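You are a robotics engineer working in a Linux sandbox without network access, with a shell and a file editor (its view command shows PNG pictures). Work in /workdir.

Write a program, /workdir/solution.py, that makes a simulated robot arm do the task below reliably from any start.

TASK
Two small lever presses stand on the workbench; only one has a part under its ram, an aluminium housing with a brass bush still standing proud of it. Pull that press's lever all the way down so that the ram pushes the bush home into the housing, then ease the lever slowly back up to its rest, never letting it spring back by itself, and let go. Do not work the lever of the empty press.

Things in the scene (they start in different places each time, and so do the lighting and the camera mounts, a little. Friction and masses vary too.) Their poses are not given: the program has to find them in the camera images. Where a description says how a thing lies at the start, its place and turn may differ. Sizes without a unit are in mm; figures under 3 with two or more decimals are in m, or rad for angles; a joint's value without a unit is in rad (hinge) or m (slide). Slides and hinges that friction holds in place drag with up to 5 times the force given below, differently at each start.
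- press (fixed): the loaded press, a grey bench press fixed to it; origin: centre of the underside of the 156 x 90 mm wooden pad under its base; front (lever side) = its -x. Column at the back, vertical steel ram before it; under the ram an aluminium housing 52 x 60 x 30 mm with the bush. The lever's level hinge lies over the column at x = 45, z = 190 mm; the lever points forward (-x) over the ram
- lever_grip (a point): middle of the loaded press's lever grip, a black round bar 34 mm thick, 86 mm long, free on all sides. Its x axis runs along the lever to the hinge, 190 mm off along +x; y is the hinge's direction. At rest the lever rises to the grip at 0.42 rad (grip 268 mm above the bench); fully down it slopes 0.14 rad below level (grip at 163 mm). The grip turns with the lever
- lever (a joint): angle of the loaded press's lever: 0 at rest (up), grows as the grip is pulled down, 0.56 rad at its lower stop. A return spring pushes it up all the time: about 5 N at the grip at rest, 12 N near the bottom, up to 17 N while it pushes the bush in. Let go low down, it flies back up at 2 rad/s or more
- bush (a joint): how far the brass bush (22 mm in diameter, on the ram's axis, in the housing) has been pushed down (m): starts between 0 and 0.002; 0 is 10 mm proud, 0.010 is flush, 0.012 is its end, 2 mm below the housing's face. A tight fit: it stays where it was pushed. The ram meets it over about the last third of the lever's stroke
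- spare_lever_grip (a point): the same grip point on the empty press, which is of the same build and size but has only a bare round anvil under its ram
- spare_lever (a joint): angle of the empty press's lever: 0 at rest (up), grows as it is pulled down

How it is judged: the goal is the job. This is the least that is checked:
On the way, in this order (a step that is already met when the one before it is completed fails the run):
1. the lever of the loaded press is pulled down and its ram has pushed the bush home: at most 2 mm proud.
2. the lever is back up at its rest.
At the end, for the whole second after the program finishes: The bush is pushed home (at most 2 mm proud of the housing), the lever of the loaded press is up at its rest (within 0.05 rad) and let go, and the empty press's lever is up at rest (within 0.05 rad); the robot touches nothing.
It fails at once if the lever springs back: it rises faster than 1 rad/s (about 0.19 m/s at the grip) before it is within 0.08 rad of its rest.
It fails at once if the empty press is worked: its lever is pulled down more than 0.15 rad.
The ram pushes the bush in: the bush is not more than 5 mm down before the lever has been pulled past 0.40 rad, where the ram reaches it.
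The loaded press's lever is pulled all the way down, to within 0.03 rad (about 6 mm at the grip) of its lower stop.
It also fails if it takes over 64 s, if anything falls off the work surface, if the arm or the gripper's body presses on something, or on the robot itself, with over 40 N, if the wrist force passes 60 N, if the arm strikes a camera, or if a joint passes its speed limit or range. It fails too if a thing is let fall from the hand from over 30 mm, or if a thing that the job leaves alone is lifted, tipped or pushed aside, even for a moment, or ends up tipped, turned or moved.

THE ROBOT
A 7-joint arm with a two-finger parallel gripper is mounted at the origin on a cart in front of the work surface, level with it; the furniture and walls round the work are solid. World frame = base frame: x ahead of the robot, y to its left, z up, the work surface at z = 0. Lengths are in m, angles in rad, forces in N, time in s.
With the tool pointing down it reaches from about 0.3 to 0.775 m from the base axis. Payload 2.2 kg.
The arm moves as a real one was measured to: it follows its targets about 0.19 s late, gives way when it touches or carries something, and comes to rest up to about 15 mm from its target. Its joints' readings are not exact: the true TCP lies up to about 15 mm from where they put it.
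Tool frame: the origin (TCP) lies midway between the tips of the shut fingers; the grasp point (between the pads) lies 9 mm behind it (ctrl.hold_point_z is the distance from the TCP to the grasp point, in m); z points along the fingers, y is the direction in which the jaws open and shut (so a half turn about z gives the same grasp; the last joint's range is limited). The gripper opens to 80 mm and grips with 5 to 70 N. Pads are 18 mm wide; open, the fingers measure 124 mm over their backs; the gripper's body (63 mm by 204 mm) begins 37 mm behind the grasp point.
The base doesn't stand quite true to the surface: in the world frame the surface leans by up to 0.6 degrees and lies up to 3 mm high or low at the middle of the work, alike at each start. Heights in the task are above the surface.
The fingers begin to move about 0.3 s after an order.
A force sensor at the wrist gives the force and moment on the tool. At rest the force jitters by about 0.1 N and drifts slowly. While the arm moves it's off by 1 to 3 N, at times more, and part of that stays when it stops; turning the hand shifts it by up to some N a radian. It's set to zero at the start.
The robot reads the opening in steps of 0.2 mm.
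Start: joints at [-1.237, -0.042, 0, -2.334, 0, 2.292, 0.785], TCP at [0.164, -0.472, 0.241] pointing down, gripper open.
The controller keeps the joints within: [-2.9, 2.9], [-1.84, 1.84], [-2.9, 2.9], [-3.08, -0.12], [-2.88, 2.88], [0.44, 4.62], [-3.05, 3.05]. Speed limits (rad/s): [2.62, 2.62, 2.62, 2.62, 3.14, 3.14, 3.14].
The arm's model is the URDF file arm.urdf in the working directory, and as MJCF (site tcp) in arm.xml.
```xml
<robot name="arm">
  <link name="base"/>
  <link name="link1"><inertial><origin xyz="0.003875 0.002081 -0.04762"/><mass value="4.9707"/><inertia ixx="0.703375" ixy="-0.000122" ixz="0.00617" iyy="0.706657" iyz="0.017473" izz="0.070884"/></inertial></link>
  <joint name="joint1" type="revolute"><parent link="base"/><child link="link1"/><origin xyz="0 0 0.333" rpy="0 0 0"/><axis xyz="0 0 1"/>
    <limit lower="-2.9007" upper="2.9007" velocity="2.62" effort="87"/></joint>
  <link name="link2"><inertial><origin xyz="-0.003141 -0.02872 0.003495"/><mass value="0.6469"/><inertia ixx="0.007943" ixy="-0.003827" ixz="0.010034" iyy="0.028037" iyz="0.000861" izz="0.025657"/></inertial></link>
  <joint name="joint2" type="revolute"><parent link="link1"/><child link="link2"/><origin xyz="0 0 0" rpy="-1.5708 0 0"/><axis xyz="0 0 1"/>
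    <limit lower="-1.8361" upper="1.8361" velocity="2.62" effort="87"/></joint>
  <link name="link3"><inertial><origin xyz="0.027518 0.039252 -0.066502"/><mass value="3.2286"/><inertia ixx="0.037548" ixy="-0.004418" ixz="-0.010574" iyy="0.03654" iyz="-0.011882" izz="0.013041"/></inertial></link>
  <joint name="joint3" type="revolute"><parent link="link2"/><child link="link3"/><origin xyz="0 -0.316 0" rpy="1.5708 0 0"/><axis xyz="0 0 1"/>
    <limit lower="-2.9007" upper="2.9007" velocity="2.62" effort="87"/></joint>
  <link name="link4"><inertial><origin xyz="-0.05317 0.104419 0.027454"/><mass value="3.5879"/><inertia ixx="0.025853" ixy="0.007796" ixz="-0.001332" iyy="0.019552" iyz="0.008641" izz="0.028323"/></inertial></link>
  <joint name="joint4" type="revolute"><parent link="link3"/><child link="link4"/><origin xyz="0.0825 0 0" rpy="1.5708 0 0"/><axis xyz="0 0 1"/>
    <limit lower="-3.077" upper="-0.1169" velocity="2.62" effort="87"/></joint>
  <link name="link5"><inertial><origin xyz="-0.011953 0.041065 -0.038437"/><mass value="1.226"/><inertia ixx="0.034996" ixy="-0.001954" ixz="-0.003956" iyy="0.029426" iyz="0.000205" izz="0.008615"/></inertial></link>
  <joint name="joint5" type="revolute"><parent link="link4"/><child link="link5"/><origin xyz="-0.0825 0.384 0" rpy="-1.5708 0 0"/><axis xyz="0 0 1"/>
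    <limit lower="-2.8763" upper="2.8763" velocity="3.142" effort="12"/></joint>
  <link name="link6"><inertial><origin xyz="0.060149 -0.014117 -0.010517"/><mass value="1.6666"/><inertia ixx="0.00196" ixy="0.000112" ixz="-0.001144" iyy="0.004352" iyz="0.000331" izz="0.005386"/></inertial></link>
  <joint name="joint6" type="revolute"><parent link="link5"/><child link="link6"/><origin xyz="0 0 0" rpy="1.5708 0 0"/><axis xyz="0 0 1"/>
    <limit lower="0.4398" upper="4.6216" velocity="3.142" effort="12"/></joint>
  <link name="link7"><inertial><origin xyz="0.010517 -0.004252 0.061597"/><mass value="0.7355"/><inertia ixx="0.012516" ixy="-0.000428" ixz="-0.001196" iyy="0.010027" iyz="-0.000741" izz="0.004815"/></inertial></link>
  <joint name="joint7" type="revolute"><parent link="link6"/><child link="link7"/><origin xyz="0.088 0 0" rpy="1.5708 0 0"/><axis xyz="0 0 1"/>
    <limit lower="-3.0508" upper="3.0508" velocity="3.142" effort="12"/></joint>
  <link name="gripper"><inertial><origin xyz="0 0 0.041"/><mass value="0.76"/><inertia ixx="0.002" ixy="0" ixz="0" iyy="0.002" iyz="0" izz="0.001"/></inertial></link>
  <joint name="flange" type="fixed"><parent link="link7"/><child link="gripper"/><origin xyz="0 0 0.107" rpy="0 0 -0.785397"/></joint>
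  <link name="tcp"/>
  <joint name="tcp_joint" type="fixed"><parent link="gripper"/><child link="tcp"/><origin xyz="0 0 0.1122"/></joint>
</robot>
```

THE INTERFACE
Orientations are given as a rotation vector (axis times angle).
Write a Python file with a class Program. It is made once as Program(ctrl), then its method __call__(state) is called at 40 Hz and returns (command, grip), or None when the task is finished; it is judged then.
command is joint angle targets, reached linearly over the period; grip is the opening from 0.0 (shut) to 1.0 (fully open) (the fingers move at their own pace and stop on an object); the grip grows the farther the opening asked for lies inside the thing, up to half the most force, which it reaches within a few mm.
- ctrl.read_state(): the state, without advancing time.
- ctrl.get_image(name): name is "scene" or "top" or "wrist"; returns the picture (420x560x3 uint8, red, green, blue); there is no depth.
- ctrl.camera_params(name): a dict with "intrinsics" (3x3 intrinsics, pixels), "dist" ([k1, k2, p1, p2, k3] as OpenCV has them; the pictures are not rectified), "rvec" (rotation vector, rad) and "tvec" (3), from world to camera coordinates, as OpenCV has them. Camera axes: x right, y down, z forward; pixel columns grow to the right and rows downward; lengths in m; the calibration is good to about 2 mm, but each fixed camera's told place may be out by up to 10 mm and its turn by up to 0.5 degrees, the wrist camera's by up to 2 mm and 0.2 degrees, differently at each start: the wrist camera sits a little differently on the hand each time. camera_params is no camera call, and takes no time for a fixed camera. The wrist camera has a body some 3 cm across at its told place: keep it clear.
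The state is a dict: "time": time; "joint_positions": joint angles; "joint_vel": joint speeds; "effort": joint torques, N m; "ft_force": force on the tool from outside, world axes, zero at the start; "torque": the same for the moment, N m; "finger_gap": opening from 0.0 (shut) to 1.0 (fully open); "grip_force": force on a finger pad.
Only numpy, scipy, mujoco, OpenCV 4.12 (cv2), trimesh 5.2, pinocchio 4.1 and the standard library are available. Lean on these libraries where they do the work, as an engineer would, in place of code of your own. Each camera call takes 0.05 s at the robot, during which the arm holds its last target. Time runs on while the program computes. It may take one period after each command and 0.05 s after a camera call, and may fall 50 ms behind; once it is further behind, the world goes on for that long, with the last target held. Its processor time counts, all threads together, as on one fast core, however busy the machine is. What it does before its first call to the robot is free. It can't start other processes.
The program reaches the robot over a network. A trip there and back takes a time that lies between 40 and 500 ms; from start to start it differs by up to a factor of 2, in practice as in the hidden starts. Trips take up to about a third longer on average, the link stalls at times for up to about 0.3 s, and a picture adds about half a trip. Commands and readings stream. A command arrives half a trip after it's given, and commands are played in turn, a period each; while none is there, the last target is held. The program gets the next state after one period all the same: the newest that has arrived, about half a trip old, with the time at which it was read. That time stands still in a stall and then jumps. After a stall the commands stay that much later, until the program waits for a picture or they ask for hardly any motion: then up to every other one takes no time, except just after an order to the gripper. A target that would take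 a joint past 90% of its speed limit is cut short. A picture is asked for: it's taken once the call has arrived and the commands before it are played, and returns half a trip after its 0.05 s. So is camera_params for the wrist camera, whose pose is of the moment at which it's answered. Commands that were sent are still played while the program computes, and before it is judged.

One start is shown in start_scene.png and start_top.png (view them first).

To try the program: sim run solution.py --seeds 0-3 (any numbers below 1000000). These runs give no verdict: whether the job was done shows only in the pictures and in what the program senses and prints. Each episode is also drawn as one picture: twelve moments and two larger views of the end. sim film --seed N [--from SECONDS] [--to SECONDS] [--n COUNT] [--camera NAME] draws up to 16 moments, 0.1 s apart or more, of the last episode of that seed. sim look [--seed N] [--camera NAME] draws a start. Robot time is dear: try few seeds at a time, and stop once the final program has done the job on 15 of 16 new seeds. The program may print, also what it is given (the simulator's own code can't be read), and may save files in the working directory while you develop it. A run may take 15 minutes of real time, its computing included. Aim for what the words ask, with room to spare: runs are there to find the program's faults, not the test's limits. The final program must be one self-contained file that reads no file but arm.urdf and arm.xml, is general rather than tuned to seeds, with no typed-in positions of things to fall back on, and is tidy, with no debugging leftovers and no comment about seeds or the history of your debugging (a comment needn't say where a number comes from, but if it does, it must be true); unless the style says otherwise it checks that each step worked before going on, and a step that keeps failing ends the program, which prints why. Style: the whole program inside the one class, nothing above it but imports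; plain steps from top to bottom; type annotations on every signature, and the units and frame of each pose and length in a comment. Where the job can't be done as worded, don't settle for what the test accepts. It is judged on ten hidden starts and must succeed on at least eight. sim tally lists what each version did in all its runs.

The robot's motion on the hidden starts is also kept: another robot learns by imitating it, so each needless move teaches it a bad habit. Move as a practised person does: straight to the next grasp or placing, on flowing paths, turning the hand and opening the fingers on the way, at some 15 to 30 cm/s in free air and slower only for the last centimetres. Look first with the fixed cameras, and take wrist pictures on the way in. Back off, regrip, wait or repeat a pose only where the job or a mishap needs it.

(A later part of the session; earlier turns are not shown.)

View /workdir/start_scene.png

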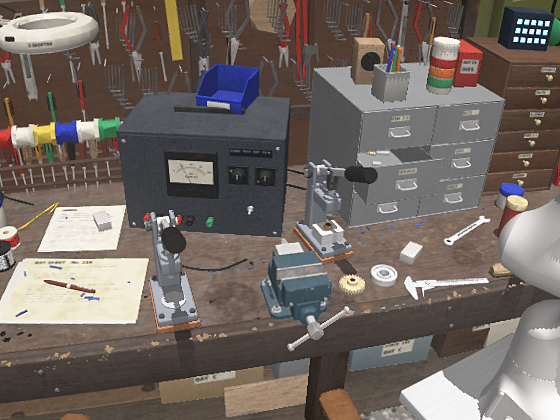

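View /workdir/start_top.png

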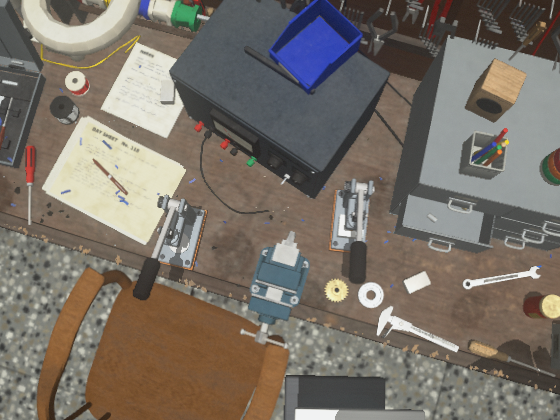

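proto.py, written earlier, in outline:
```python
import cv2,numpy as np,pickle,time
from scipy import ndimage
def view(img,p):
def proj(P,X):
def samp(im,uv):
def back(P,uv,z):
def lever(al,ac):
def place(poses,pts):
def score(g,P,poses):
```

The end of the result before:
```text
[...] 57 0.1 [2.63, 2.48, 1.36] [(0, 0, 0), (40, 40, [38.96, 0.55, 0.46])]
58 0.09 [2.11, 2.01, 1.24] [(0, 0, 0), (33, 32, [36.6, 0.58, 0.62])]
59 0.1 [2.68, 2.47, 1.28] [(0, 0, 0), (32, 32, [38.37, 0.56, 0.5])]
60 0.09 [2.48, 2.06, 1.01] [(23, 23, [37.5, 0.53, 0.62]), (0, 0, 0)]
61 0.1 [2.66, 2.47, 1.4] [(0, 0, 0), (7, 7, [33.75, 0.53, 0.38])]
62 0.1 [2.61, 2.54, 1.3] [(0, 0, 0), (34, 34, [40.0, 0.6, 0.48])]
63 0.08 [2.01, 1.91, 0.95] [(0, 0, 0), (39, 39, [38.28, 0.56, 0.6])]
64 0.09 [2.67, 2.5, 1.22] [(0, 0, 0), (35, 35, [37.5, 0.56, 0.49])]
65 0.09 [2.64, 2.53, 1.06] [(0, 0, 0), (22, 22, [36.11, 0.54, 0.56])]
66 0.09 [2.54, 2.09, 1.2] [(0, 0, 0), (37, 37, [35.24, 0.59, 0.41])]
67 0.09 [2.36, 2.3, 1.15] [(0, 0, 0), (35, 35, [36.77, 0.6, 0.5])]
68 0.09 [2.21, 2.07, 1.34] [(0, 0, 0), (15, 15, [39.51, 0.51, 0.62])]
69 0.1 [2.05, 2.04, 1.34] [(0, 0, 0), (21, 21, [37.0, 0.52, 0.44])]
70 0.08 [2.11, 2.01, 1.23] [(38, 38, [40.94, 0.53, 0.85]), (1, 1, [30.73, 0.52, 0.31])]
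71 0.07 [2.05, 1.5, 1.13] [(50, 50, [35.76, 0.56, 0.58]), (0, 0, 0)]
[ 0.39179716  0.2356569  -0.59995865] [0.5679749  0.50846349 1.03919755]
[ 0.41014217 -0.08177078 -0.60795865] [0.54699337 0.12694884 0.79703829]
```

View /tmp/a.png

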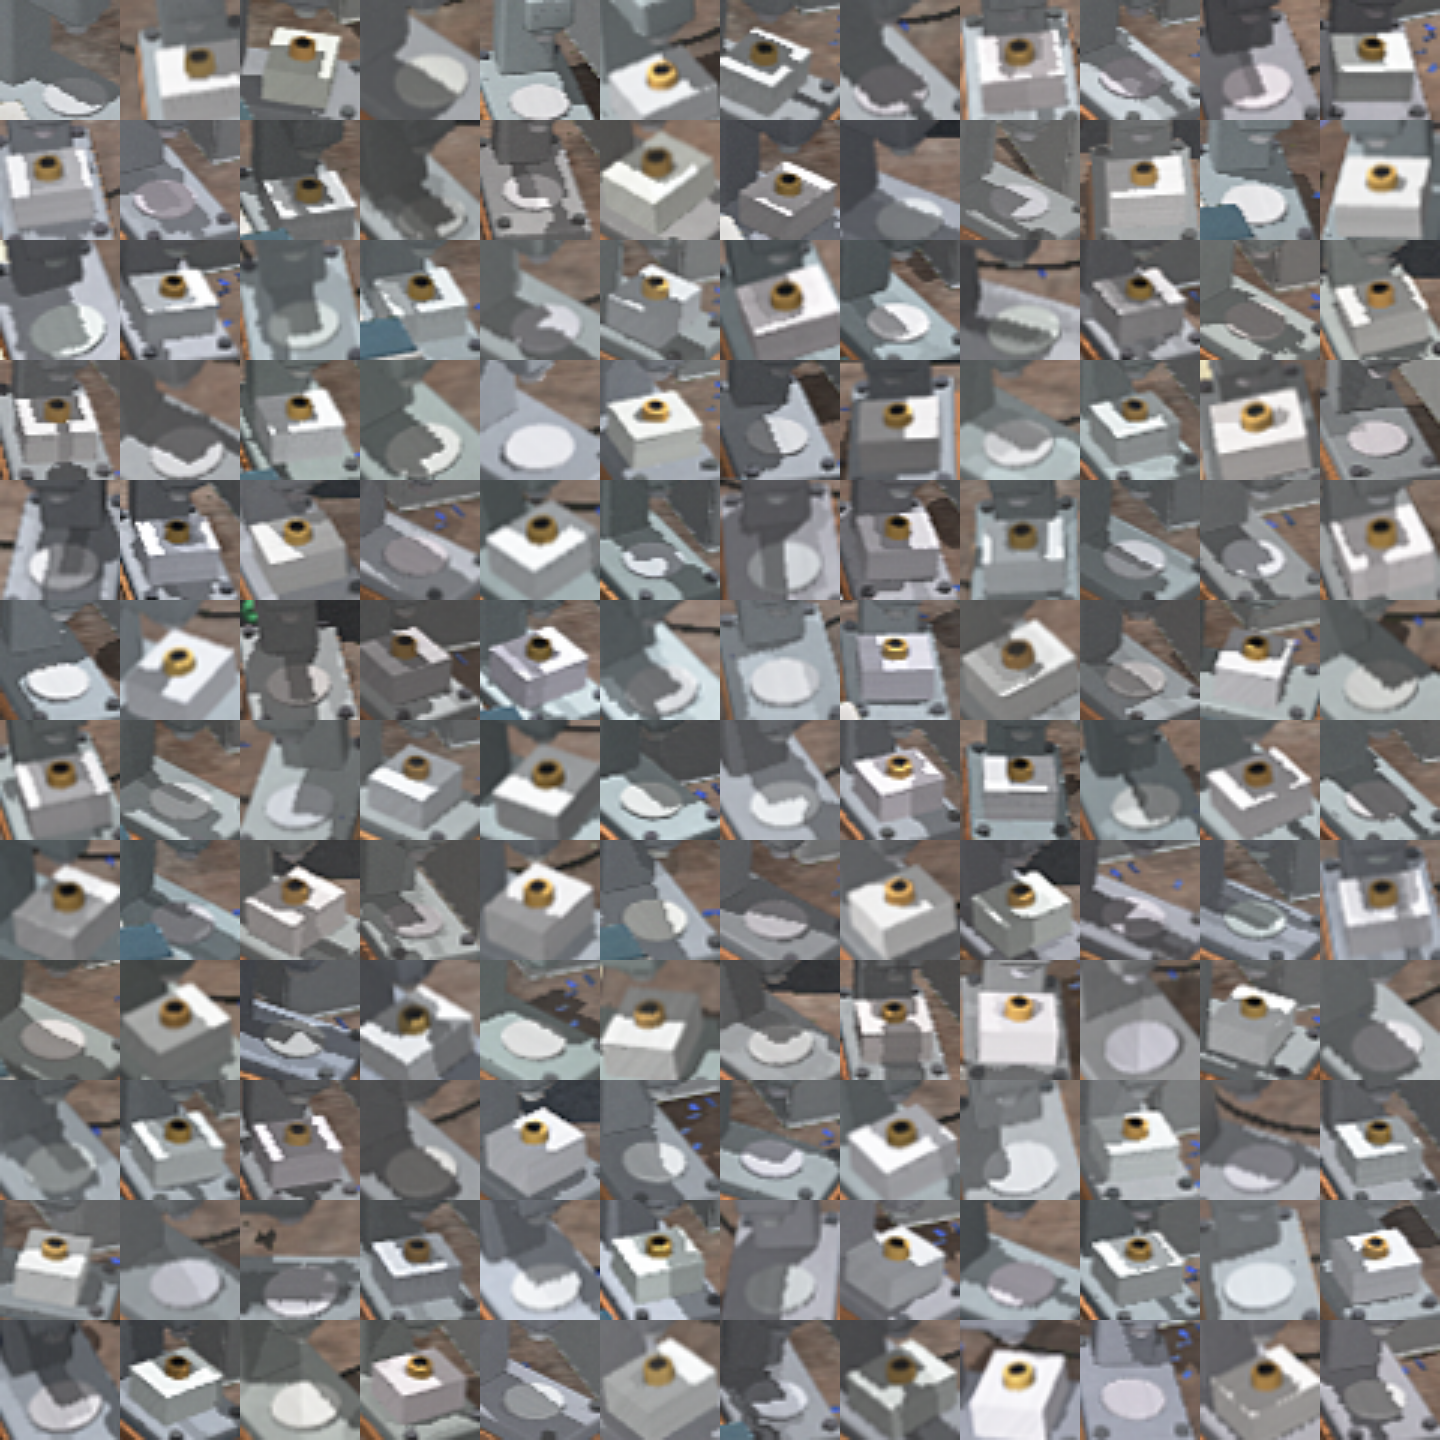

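```bash
cd /workdir; cat > solution.py <<'E'
from typing import Any, Callable, Generator, Iterator, Optional

import cv2
import mujoco
import numpy as np
from scipy import ndimage, optimize
from scipy.spatial.transform import Rotation, Slerp


class Program:
    """Works the lever of the loaded press: down to its stop, and gently back up.

    Lengths are in m, angles in rad, forces in N, times in s. A pose is a 4x4 matrix.
    World frame: the robot's base.
    Grip frame: middle of a lever's grip, x along the lever to the hinge, y along the hinge.
    Hand frame: the tool's axes at the grasp point between the pads.
    A place is (x, y, z, yaw) of a grip at rest, in the world frame.
    """

    Command = tuple[np.ndarray, float]  # joint targets, finger opening 0..1

    PERIOD = 0.025
    OPEN, SHUT = 1.0, 0.0

    # The press.
    GRIP_HEIGHT = 0.268  # above the bench, at rest
    GRIP_RADIUS = 0.017
    GRIP_HALF_LENGTH = 0.043
    LEVER_LENGTH = 0.190  # grip to hinge
    REST_SLOPE = 0.42  # of the lever at rest
    STROKE = 0.56  # rest to lower stop
    HINGE_X = 0.045  # press frame
    PAD_HALF_SIZE = np.array([0.078, 0.045])  # press frame x, y
    BUSH = np.array([-0.020, 0.0, 0.066])  # press frame, its proud part

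    # The hand.
    LEAN = 0.14  # off square to the lever, so that the hand is upright at mid-stroke
    STANDOFF = 0.10  # back along the fingers from the grasp, where the wrist camera looks

    class Failure(Exception):
        """A step did not work; the text says why."""

    def __init__(self, ctrl: Any) -> None:
        cv2.setNumThreads(1)
        self.model = mujoco.MjModel.from_xml_path("arm.xml")
        self.data = mujoco.MjData(self.model)
        self.ctrl = ctrl
        self.state: dict[str, Any] = ctrl.read_state()
        self.posture = np.array(self.state["joint_positions"])
        self.target = self.posture.copy()  # last joint targets
        self.opening = self.OPEN
        self.steps = self.job()

    def __call__(self, state: dict[str, Any]) -> Optional[Command]:
        self.state = state
        try:
            return next(self.steps, None)
        except self.Failure as why:
            print(f"Stopped: {why}")
            return None

    def job(self) -> Iterator[Command]:
        wrist = self.ctrl.camera_params("wrist")
        place = self.find_loaded_press()
        yield from self.fly_to(self.backed_off(self.grasp_pose(place), self.STANDOFF))
        self.pics = [(self.ctrl.get_image("wrist"), self.ctrl.read_state())]
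        yield from self.hold(0.6)
        self.pics += [(self.ctrl.get_image("wrist"), self.ctrl.read_state())]
        self.extra = (wrist, place, self.ctrl.camera_params("wrist"))

    def fly_to(self, goal: np.ndarray) -> Iterator[Command]:
        """One arc up over the bench and down onto a hand pose (world), turning on the way."""
        start = self.hand_pose(self.target)
        a, d = start[:3, 3], goal[:3, 3]
        b = a + 0.15 * (d - a)
        b[2] = d[2] + 0.04
        c = d - 0.07 * goal[:3, 2] + 0.1 * (a - d) * [1, 1, 0]
        t = np.linspace(0, 1, 200)[:, None]
        curve = (1 - t) ** 3 * a + 3 * (1 - t) ** 2 * t * b + 3 * (1 - t) * t**2 * c + t**3 * d
        run = np.r_[0, np.cumsum(np.linalg.norm(np.diff(curve, axis=0), axis=1))]
        turn = Slerp([0, run[-1]], Rotation.from_matrix([start[:3, :3], goal[:3, :3]]))
        for s in self.profile(run[-1], speed=0.29, ramp=0.6):
            yield self.command(self.pose(turn(s), [np.interp(s, run, x) for x in curve.T]))

    def hold(self, seconds: float) -> Iterator[Command]:
        for _ in range(round(seconds / self.PERIOD)):
            yield self.target, self.opening

    def profile(self, length: float, speed: float, ramp: float) -> np.ndarray:
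        """Progress from 0 to length, one value a period, with smooth ramps of `ramp` s."""
        cruise = np.ones(max(1, round(abs(length) / speed / self.PERIOD)))
        rate = np.cumsum(np.convolve(cruise, np.hanning(round(ramp / self.PERIOD) + 2)[1:-1]))
        return length * (rate / rate[-1])

    def command(self, goal: np.ndarray) -> Command:
        """Joint targets for a hand pose (world), staying near the starting posture."""
        q = self.target.copy()
        jacobian = np.zeros((6, 7))
        for _ in range(3):
            now = self.hand_pose(q)
            mujoco.mj_comPos(self.model, self.data)
            mujoco.mj_jac(self.model, self.data, jacobian[:3], jacobian[3:], now[:3, 3],
                          self.model.site_bodyid[0])
            turn = Rotation.from_matrix(goal[:3, :3] @ now[:3, :3].T).as_rotvec()
            error = np.r_[goal[:3, 3] - now[:3, 3], turn]
            drift = 0.01 * (self.posture - q) * [0, 0, 1, 0, 0, 0, 0]
            damped = jacobian @ jacobian.T + 1e-4 * np.eye(6)
            q += drift + jacobian.T @ np.linalg.solve(damped, error - jacobian @ drift)
        self.target = np.clip(q, *(self.model.jnt_range + [0.05, -0.05]).T)
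        return self.target, self.opening

    def hand_pose(self, joints: np.ndarray) -> np.ndarray:
        """Hand pose (world) at the given joint angles."""
        self.data.qpos[:] = joints
        mujoco.mj_kinematics(self.model, self.data)
        tool = np.eye(4)
        tool[:3, :3], tool[:3, 3] = self.data.site_xmat[0].reshape(3, 3), self.data.site_xpos[0]
        return self.backed_off(tool, abs(self.ctrl.hold_point_z))

    @staticmethod
    def pose(rotation: Rotation, position: Any) -> np.ndarray:
        matrix = np.eye(4)
        matrix[:3, :3], matrix[:3, 3] = rotation.as_matrix(), position
        return matrix

    @staticmethod
    def backed_off(hand: np.ndarray, distance: float) -> np.ndarray:
        """A hand pose moved back along its fingers."""
        moved = hand.copy()
        moved[:3, 3] -= distance * hand[:3, 2]
        return moved

    def grip_pose(self, place: np.ndarray) -> np.ndarray:
        """Pose (world) of the grip at rest."""
        return self.pose(Rotation.from_euler("ZY", [place[3], self.REST_SLOPE]), place[:3])

    def grasp_pose(self, place: np.ndarray) -> np.ndarray:
        """Hand pose (world) on the grip at rest: from above, the camera on the hinge's side."""
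        return self.grip_pose(place) @ self.pose(Rotation.from_euler("YX", [-self.LEAN, np.pi]), 0)

    def picture(self, name: str, params: dict[str, Any]) -> np.ndarray:
        return cv2.undistort(self.ctrl.get_image(name), params["intrinsics"], params["dist"])

    def find_loaded_press(self) -> np.ndarray:
        import proto, proto2
        img,P=proto.view(self.ctrl.get_image('top'),self.ctrl.camera_params('top'))
        k=proto2.find(img,P)
        si,Ps=proto.view(self.ctrl.get_image('scene'),self.ctrl.camera_params('scene'));hsv=cv2.cvtColor(si/255,cv2.COLOR_RGB2HSV);r=[]
        for _,p in k[:2]:
            u,v=proto.proj(Ps,proto.place(p[None],np.array([[.108,0,.066]])))[0,0].round().astype(int)
            h=hsv[v-14:v+15,u-14:u+15]; r.append(((h[...,1]>.45)&(h[...,0]<50)&(h[...,0]>30)).sum())
        p=k[np.argmax(r)][1]
        return np.array([p[0],p[1],.268,p[2]])
E
sed -i '/^S=pickle/,$d' proto2.py
cat > mkdev.sh <<'E'
# dev copy of the program that also records its states and pictures
cat $1 > dev.py
cat >> dev.py <<'F'

import pickle as _pk, sys as _sys, hashlib as _h
_sys.path.insert(0,'/workdir')
_Base=Program
class _Spy:
    def __init__(s,c): s.c=c; s.pics=[]; s.hold_point_z=c.hold_point_z; s.par={}
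    def read_state(s): return s.c.read_state()
    def camera_params(s,n): p=s.c.camera_params(n); s.par.setdefault(n,p); return p
    def get_image(s,n): i=s.c.get_image(n); s.pics.append((n,i,s.c.read_state())); return i
class Program(_Base):
    def __init__(self,ctrl):
        self.log=[]; super().__init__(_Spy(ctrl))
    def __call__(self,state):
        r=super().__call__(state)
        if r is not None: self.log.append((state,np.array(r[0]),r[1]))
        else:
            tops=[i for n,i,_ in self.ctrl.pics if n=='top']
            f='/workdir/data/run_%s.pkl'%_h.md5(tops[0].tobytes()).hexdigest()[:6]
            _pk.dump(dict(log=self.log,pics=self.ctrl.pics,par=self.ctrl.par,extra=getattr(self,'extra',None)),open(f,'wb')); print('LOG',f)
        return r
F
E
bash mkdev.sh solution.py; sim run dev.py --seeds 0-1; sim run dev.py --seeds 8
```

```text
seed 0: ran (8.01 s, 0.11 s of it while the program computed)
  peaks (forces smoothed over 0.04 s; joint_speed as a share of its limit): {'wrist_N': 1.47, 'joint_speed': 0.33}
  printed:
    LOG /workdir/data/run_c1d0b5.pkl
seed 1: ran (6.24 s, 0.12 s of it while the program computed)
  peaks (forces smoothed over 0.04 s; joint_speed as a share of its limit): {'wrist_N': 1.63, 'joint_speed': 0.19}
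  printed:
    LOG /workdir/data/run_aa4dce.pkl
seed 0 drawn, picture: /workdir/pics/film_14_0.png
seed 1 drawn, picture: /workdir/pics/film_14_1.png
2 run
seed 8: ran (8.19 s, 0.1 s of it while the program computed)
  peaks (forces smoothed over 0.04 s; joint_speed as a share of its limit): {'wrist_N': 2.16, 'joint_speed': 0.38}
  printed:
    LOG /workdir/data/run_a18e58.pkl
seed 8 drawn, picture: /workdir/pics/film_15_8.png
1 run
```

```bash
cd /workdir; cat > an0.py <<'E'
import pickle,glob,numpy as np,cv2
from solution import Program
from scipy.spatial.transform import Rotation as R
np.set_printoptions(precision=4,suppress=True,linewidth=160)
class C:
    hold_point_z=.0088
    def read_state(s): return {'joint_positions':np.array([-1.237,-.042,0,-2.334,0,2.292,.785])}
P=Program(C())
if __name__=='__main__':
  T=[]
  for f in sorted(glob.glob('data/run_*')):
    d=pickle.load(open(f,'rb'));print(f,d['extra'][1])
    tg=P.hand_pose(d['log'][-1][1])
    for s,q,g in d['log'][::20]+d['log'][-32::3]:
        h=P.hand_pose(s['joint_positions']);print(round(s['time'],3),(h[:3,3]-P.hand_pose(q)[:3,3])*1e3,s['joint_positions']-q,s['ft_force'])
    for n,i,s in d['pics']:
        print(n,s['time'],(P.hand_pose(s['joint_positions'])-tg)[:3,3]*1e3)
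    T.append(np.vstack([i for n,i,s in d['pics'] if n=='wrist']))
  cv2.imwrite('/tmp/a.png',np.hstack(T)[...,::-1])
E
python an0.py
```

View /tmp/a.png

View /workdir/pics/film_15_8.png

```text
data/run_a18e58.pkl [0.4593 0.3985 0.268  0.4429]
0.0 [-0.0021 -0.0058 -0.0067] [-0.  0. -0.  0.  0.  0.  0.] [0. 0. 0.]
1.525 [-19.3792 -50.7084 -42.0542] [-0.0444  0.1718 -0.0363  0.0693  0.0105  0.1152  0.0324] [ 0.0744  0.2491 -0.0811]
2.008 [ -37.8515 -131.4884  -58.1899] [-0.1575  0.3538 -0.0878  0.1616 -0.0221  0.2087  0.036 ] [-0.2914  0.7196 -0.8485]
2.517 [ -39.9494 -131.9892  -30.76  ] [-0.223   0.2005 -0.1045  0.0451 -0.095   0.1819 -0.0138] [ 2.2657  1.4635 -0.7448]
3.017 [ -59.9105 -182.1509  -31.496 ] [-0.3308  0.0465 -0.1693 -0.0886 -0.125   0.1656 -0.1137] [-1.3582 -1.9536  1.3695]
3.517 [ -64.7458 -177.9291  -20.4004] [-0.2862 -0.2586 -0.1597 -0.2784 -0.0432  0.0716 -0.1539] [-0.2125 -0.126  -1.4467]
4.025 [ -68.3326 -178.2394   -5.7201] [-0.2959 -0.4987 -0.0897 -0.4504  0.1224  0.0629 -0.1735] [-0.1295  1.7673  0.4785]
4.517 [ -68.0281 -176.0493   16.3933] [-0.4258 -0.6219  0.069  -0.6562  0.2373  0.1739 -0.0881] [-0.0128  0.0275  0.3061]
5.608 [ -1.7326   0.7891 -10.4501] [-0.0192 -0.0057  0.021  -0.0404 -0.0035  0.0369  0.0226] [ 0.8827  0.2345 -0.5933]
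6.125 [-0.1002  0.2237 -6.3321] [-0.0175 -0.0057  0.0179 -0.0293 -0.0035  0.0296  0.0199] [ 0.5561  0.1571 -0.0826]
4.742 [ -54.9803 -144.6898   28.1773] [-0.4059 -0.5308  0.1357 -0.6052  0.1722  0.1775 -0.01  ] [ 1.5799  0.7803 -1.575 ]
4.825 [ -47.8459 -123.5064   28.2279] [-0.3764 -0.4606  0.156  -0.5397  0.134   0.1634  0.0112] [1.4945 0.9415 1.1751]
4.892 [ -41.9887 -105.5349   27.1009] [-0.3503 -0.3994  0.1721 -0.4803  0.101   0.1493  0.0253] [1.3212 0.3765 0.4392]
5.55 [ -2.4306   0.8494 -11.2189] [-0.0234 -0.0067  0.026  -0.045  -0.0035  0.0396  0.0244] [ 0.9798  0.8581 -0.7053]
5.642 [-1.4498  0.6916 -9.7291] [-0.0181 -0.0057  0.0196 -0.0383 -0.0035  0.0354  0.0219] [ 0.4936  0.4562 -0.3633]
5.717 [-0.8748  0.5478 -8.0602] [-0.0175 -0.0057  0.0186 -0.0338 -0.0035  0.0325  0.021 ] [ 0.5489  0.3948 -0.4685]
5.792 [-0.4017  0.4029 -6.906 ] [-0.0175 -0.0057  0.0183 -0.0309 -0.0035  0.0307  0.0204] [ 1.1567  0.6463 -0.0329]
5.867 [-0.1444  0.2899 -6.4163] [-0.0175 -0.0057  0.018  -0.0295 -0.0035  0.0299  0.0201] [0.6556 0.3011 0.0579]
5.95 [-0.0743  0.2434 -6.326 ] [-0.0175 -0.0057  0.0179 -0.0293 -0.0035  0.0298  0.0199] [ 0.7826  0.2026 -0.1984]
6.017 [-0.0938  0.2267 -6.3271] [-0.0175 -0.0057  0.0179 -0.0293 -0.0035  0.0297  0.0199] [ 0.7916  0.0878 -0.0234]
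6.1 [-0.0948  0.2182 -6.3302] [-0.0175 -0.0057  0.0179 -0.0293 -0.0035  0.0296  0.0199] [ 0.4809  0.1919 -0.0697]
top 0.5333 [-320.8228 -881.6768 -115.8478]
scene 1.0 [-320.8173 -881.6709 -115.8485]
wrist 5.525 [ -2.8594   0.7207 -11.2111]
wrist 6.5167 [-0.0895  0.2056 -6.3347]
data/run_aa4dce.pkl [ 0.4703 -0.0233  0.268   0.797 ]
0.0 [-0.0025 -0.0036 -0.0079] [-0.  0. -0. -0.  0.  0.  0.] [0. 0. 0.]
1.258 [-25.8913 -36.3645 -51.5896] [-0.0495  0.1346 -0.0367  0.003   0.0304  0.1482  0.1196] [-0.3001  0.3821 -0.1118]
1.75 [-53.7172 -91.4943 -55.4628] [-0.1523  0.1856 -0.0771  0.0274  0.0251  0.1831  0.1742] [-0.6011  0.5053 -0.4692]
2.25 [-56.8622 -97.0714 -27.3769] [-0.1975  0.0503 -0.0806 -0.0372  0.0165  0.1212  0.1464] [ 2.3974  0.9675 -0.7398]
2.75 [-65.3599 -92.8932 -10.715 ] [-0.2015 -0.1237 -0.0718 -0.1505  0.0485  0.0813  0.1272] [ 0.1388 -0.075   2.0182]
3.258 [-50.0271 -62.2721  23.0841] [-0.1661 -0.1899 -0.0049 -0.1355  0.0833  0.0119  0.1037] [ 1.0714  1.5201 -0.7592]
4.083 [-3.819   2.2486 -5.7986] [-0.0187 -0.0028  0.0185 -0.0156  0.0138  0.0051  0.0178] [-0.0824  0.891  -0.0521]
3.283 [-46.5974 -57.346   23.3473] [-0.1604 -0.1808  0.0026 -0.1261  0.0807  0.0094  0.0992] [ 0.9316  1.4377 -0.6683]
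3.358 [-35.8982 -41.5722  21.7441] [-0.1416 -0.1487  0.0251 -0.0982  0.0701  0.0056  0.0837] [-1.6939  0.8259 -0.1521]
3.433 [-25.9464 -26.118   17.2968] [-0.1221 -0.1131  0.0451 -0.0733  0.0572  0.005   0.0673] [1.2852 1.0497 1.2631]
3.833 [-5.2104  4.6828 -7.2822] [-0.0238 -0.0041  0.0288 -0.0202  0.0142  0.0051  0.0264] [ 0.0909  1.3117 -1.0439]
3.883 [-4.8219  3.9976 -7.2721] [-0.0205 -0.0029  0.0241 -0.019   0.0138  0.0051  0.0237] [ 0.1604  0.8993 -0.5382]
3.983 [-4.2563  2.7674 -6.4514] [-0.0187 -0.0028  0.0197 -0.0171  0.0138  0.0051  0.0196] [-0.2125  1.0566 -0.0275]
4.058 [-3.8961  2.3204 -5.9195] [-0.0187 -0.0028  0.0186 -0.0159  0.0137  0.0051  0.0181] [ 0.2381  1.1125 -0.0675]
4.133 [-3.7123  2.2293 -5.6505] [-0.0187 -0.0028  0.0184 -0.0153  0.0137  0.0051  0.0176] [ 0.0453  0.9592 -0.3198]
4.192 [-3.6712  2.3017 -5.5951] [-0.0185 -0.0028  0.0184 -0.0151  0.0138  0.0051  0.0175] [-0.1321  0.9004 -0.2155]
4.275 [-3.677   2.4718 -5.6047] [-0.0182 -0.0028  0.0184 -0.0151  0.0138  0.005   0.0175] [ 0.0069  1.0311 -0.4123]
4.342 [-3.6764  2.5941 -5.5996] [-0.0179 -0.0028  0.0184 -0.0151  0.0138  0.005   0.0175] [-0.0284  0.9746 -0.3364]
top 0.3583 [-326.1029 -467.856  -115.841 ]
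scene 0.75 [-326.1108 -467.8678 -115.8427]
wrist 3.8083 [-5.4804  4.9589 -7.074 ]
wrist 4.7083 [-3.6807  2.6655 -5.6038]
data/run_c1d0b5.pkl [ 0.4683  0.4132  0.268  -0.3462]
0.0 [-0.0022 -0.0058 -0.0067] [-0.  0. -0.  0.  0.  0. -0.] [0. 0. 0.]
1.5 [-20.0346 -50.2543 -42.0591] [-0.0416  0.1677 -0.0372  0.0641  0.0002  0.1202 -0.0152] [-0.0232  0.3301 -0.2479]
1.983 [ -45.5181 -136.6097  -62.3945] [-0.1505  0.3572 -0.0986  0.1561 -0.0555  0.2251 -0.0825] [-0.3503 -1.2479 -0.2593]
2.517 [ -42.5874 -129.7119  -30.7714] [-0.2001  0.1939 -0.1062  0.0431 -0.1141  0.1729 -0.1288] [-1.1996 -0.4677 -0.4315]
3.017 [ -44.5081 -129.9715  -21.0088] [-0.2135  0.0072 -0.1211 -0.078  -0.1178  0.0989 -0.1795] [-1.1371 -2.471   1.7763]
3.517 [ -51.5878 -129.6325  -14.0941] [-0.1871 -0.2107 -0.115  -0.212  -0.0517  0.0241 -0.206 ] [ 0.3564  0.8059 -1.03  ]
4.017 [ -56.2078 -132.4258   -3.108 ] [-0.2112 -0.3758 -0.0618 -0.3207  0.0789 -0.0147 -0.2262] [-0.9884  1.3963  0.7227]
4.517 [ -56.1578 -131.189    17.7719] [-0.3165 -0.446   0.0684 -0.4392  0.1623  0.037  -0.1678] [-0.2331  0.0205 -0.7713]
5.408 [ -1.8413  -0.1975 -10.5699] [-0.0215 -0.004   0.0225 -0.0381 -0.002   0.0356  0.0007] [-0.6006  0.6935 -0.7535]
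5.933 [-0.2229 -0.6615 -6.7563] [-0.0176 -0.004   0.0169 -0.0273 -0.002   0.0279  0.0007] [-0.4471  0.2161 -0.2808]
4.742 [-42.0561 -99.219   25.5014] [-0.2926 -0.3428  0.1273 -0.3662  0.0956  0.0468 -0.0823] [-0.2238 -1.1391  0.6671]
4.817 [-34.8869 -80.5699  24.0525] [-0.2636 -0.282   0.138  -0.3108  0.0652  0.0468 -0.0541] [-0.3123 -0.3118 -0.3794]
4.892 [-27.3948 -60.9206  20.5222] [-0.2297 -0.2176  0.1436 -0.2509  0.0363  0.0472 -0.0299] [-0.041  -0.1108  1.0687]
5.35 [ -2.5403  -0.3621 -10.9287] [-0.0279 -0.0055  0.0295 -0.0427 -0.002   0.0382  0.0007] [-0.1077  0.6259 -0.2182]
5.433 [ -1.6441  -0.2446 -10.1921] [-0.0199 -0.004   0.0206 -0.0367 -0.002   0.0346  0.0007] [-0.6515 -0.1196 -0.3283]
5.525 [-1.0263 -0.2523 -8.3729] [-0.0177 -0.0039  0.0181 -0.0316 -0.002   0.031   0.0007] [-0.5612 -0.3557  0.34  ]
5.6 [-0.6074 -0.3578 -7.3133] [-0.0176 -0.0039  0.0176 -0.0288 -0.002   0.0291  0.0007] [-0.7176 -0.1412  0.1023]
5.675 [-0.3324 -0.5125 -6.8404] [-0.0176 -0.004   0.0172 -0.0276 -0.002   0.0282  0.0007] [-0.2063 -0.0271  0.1685]
5.758 [-0.2053 -0.632  -6.74  ] [-0.0176 -0.004   0.017  -0.0273 -0.002   0.028   0.0007] [-0.4095 -0.1793 -0.1443]
5.825 [-0.2058 -0.6616 -6.7418] [-0.0176 -0.004   0.0169 -0.0273 -0.002   0.0279  0.0007] [-0.5179 -0.105  -0.1807]
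5.908 [-0.2245 -0.6647 -6.7667] [-0.0176 -0.004   0.017  -0.0273 -0.002   0.0279  0.0007] [-0.5475  0.1022 -0.197 ]
top 0.525 [-330.8471 -875.159  -115.8406]
scene 1.0 [-330.8492 -875.1571 -115.8375]
wrist 5.3417 [ -2.6909  -0.4162 -10.8862]
wrist 6.3333 [-0.2263 -0.6732 -6.7569]
```

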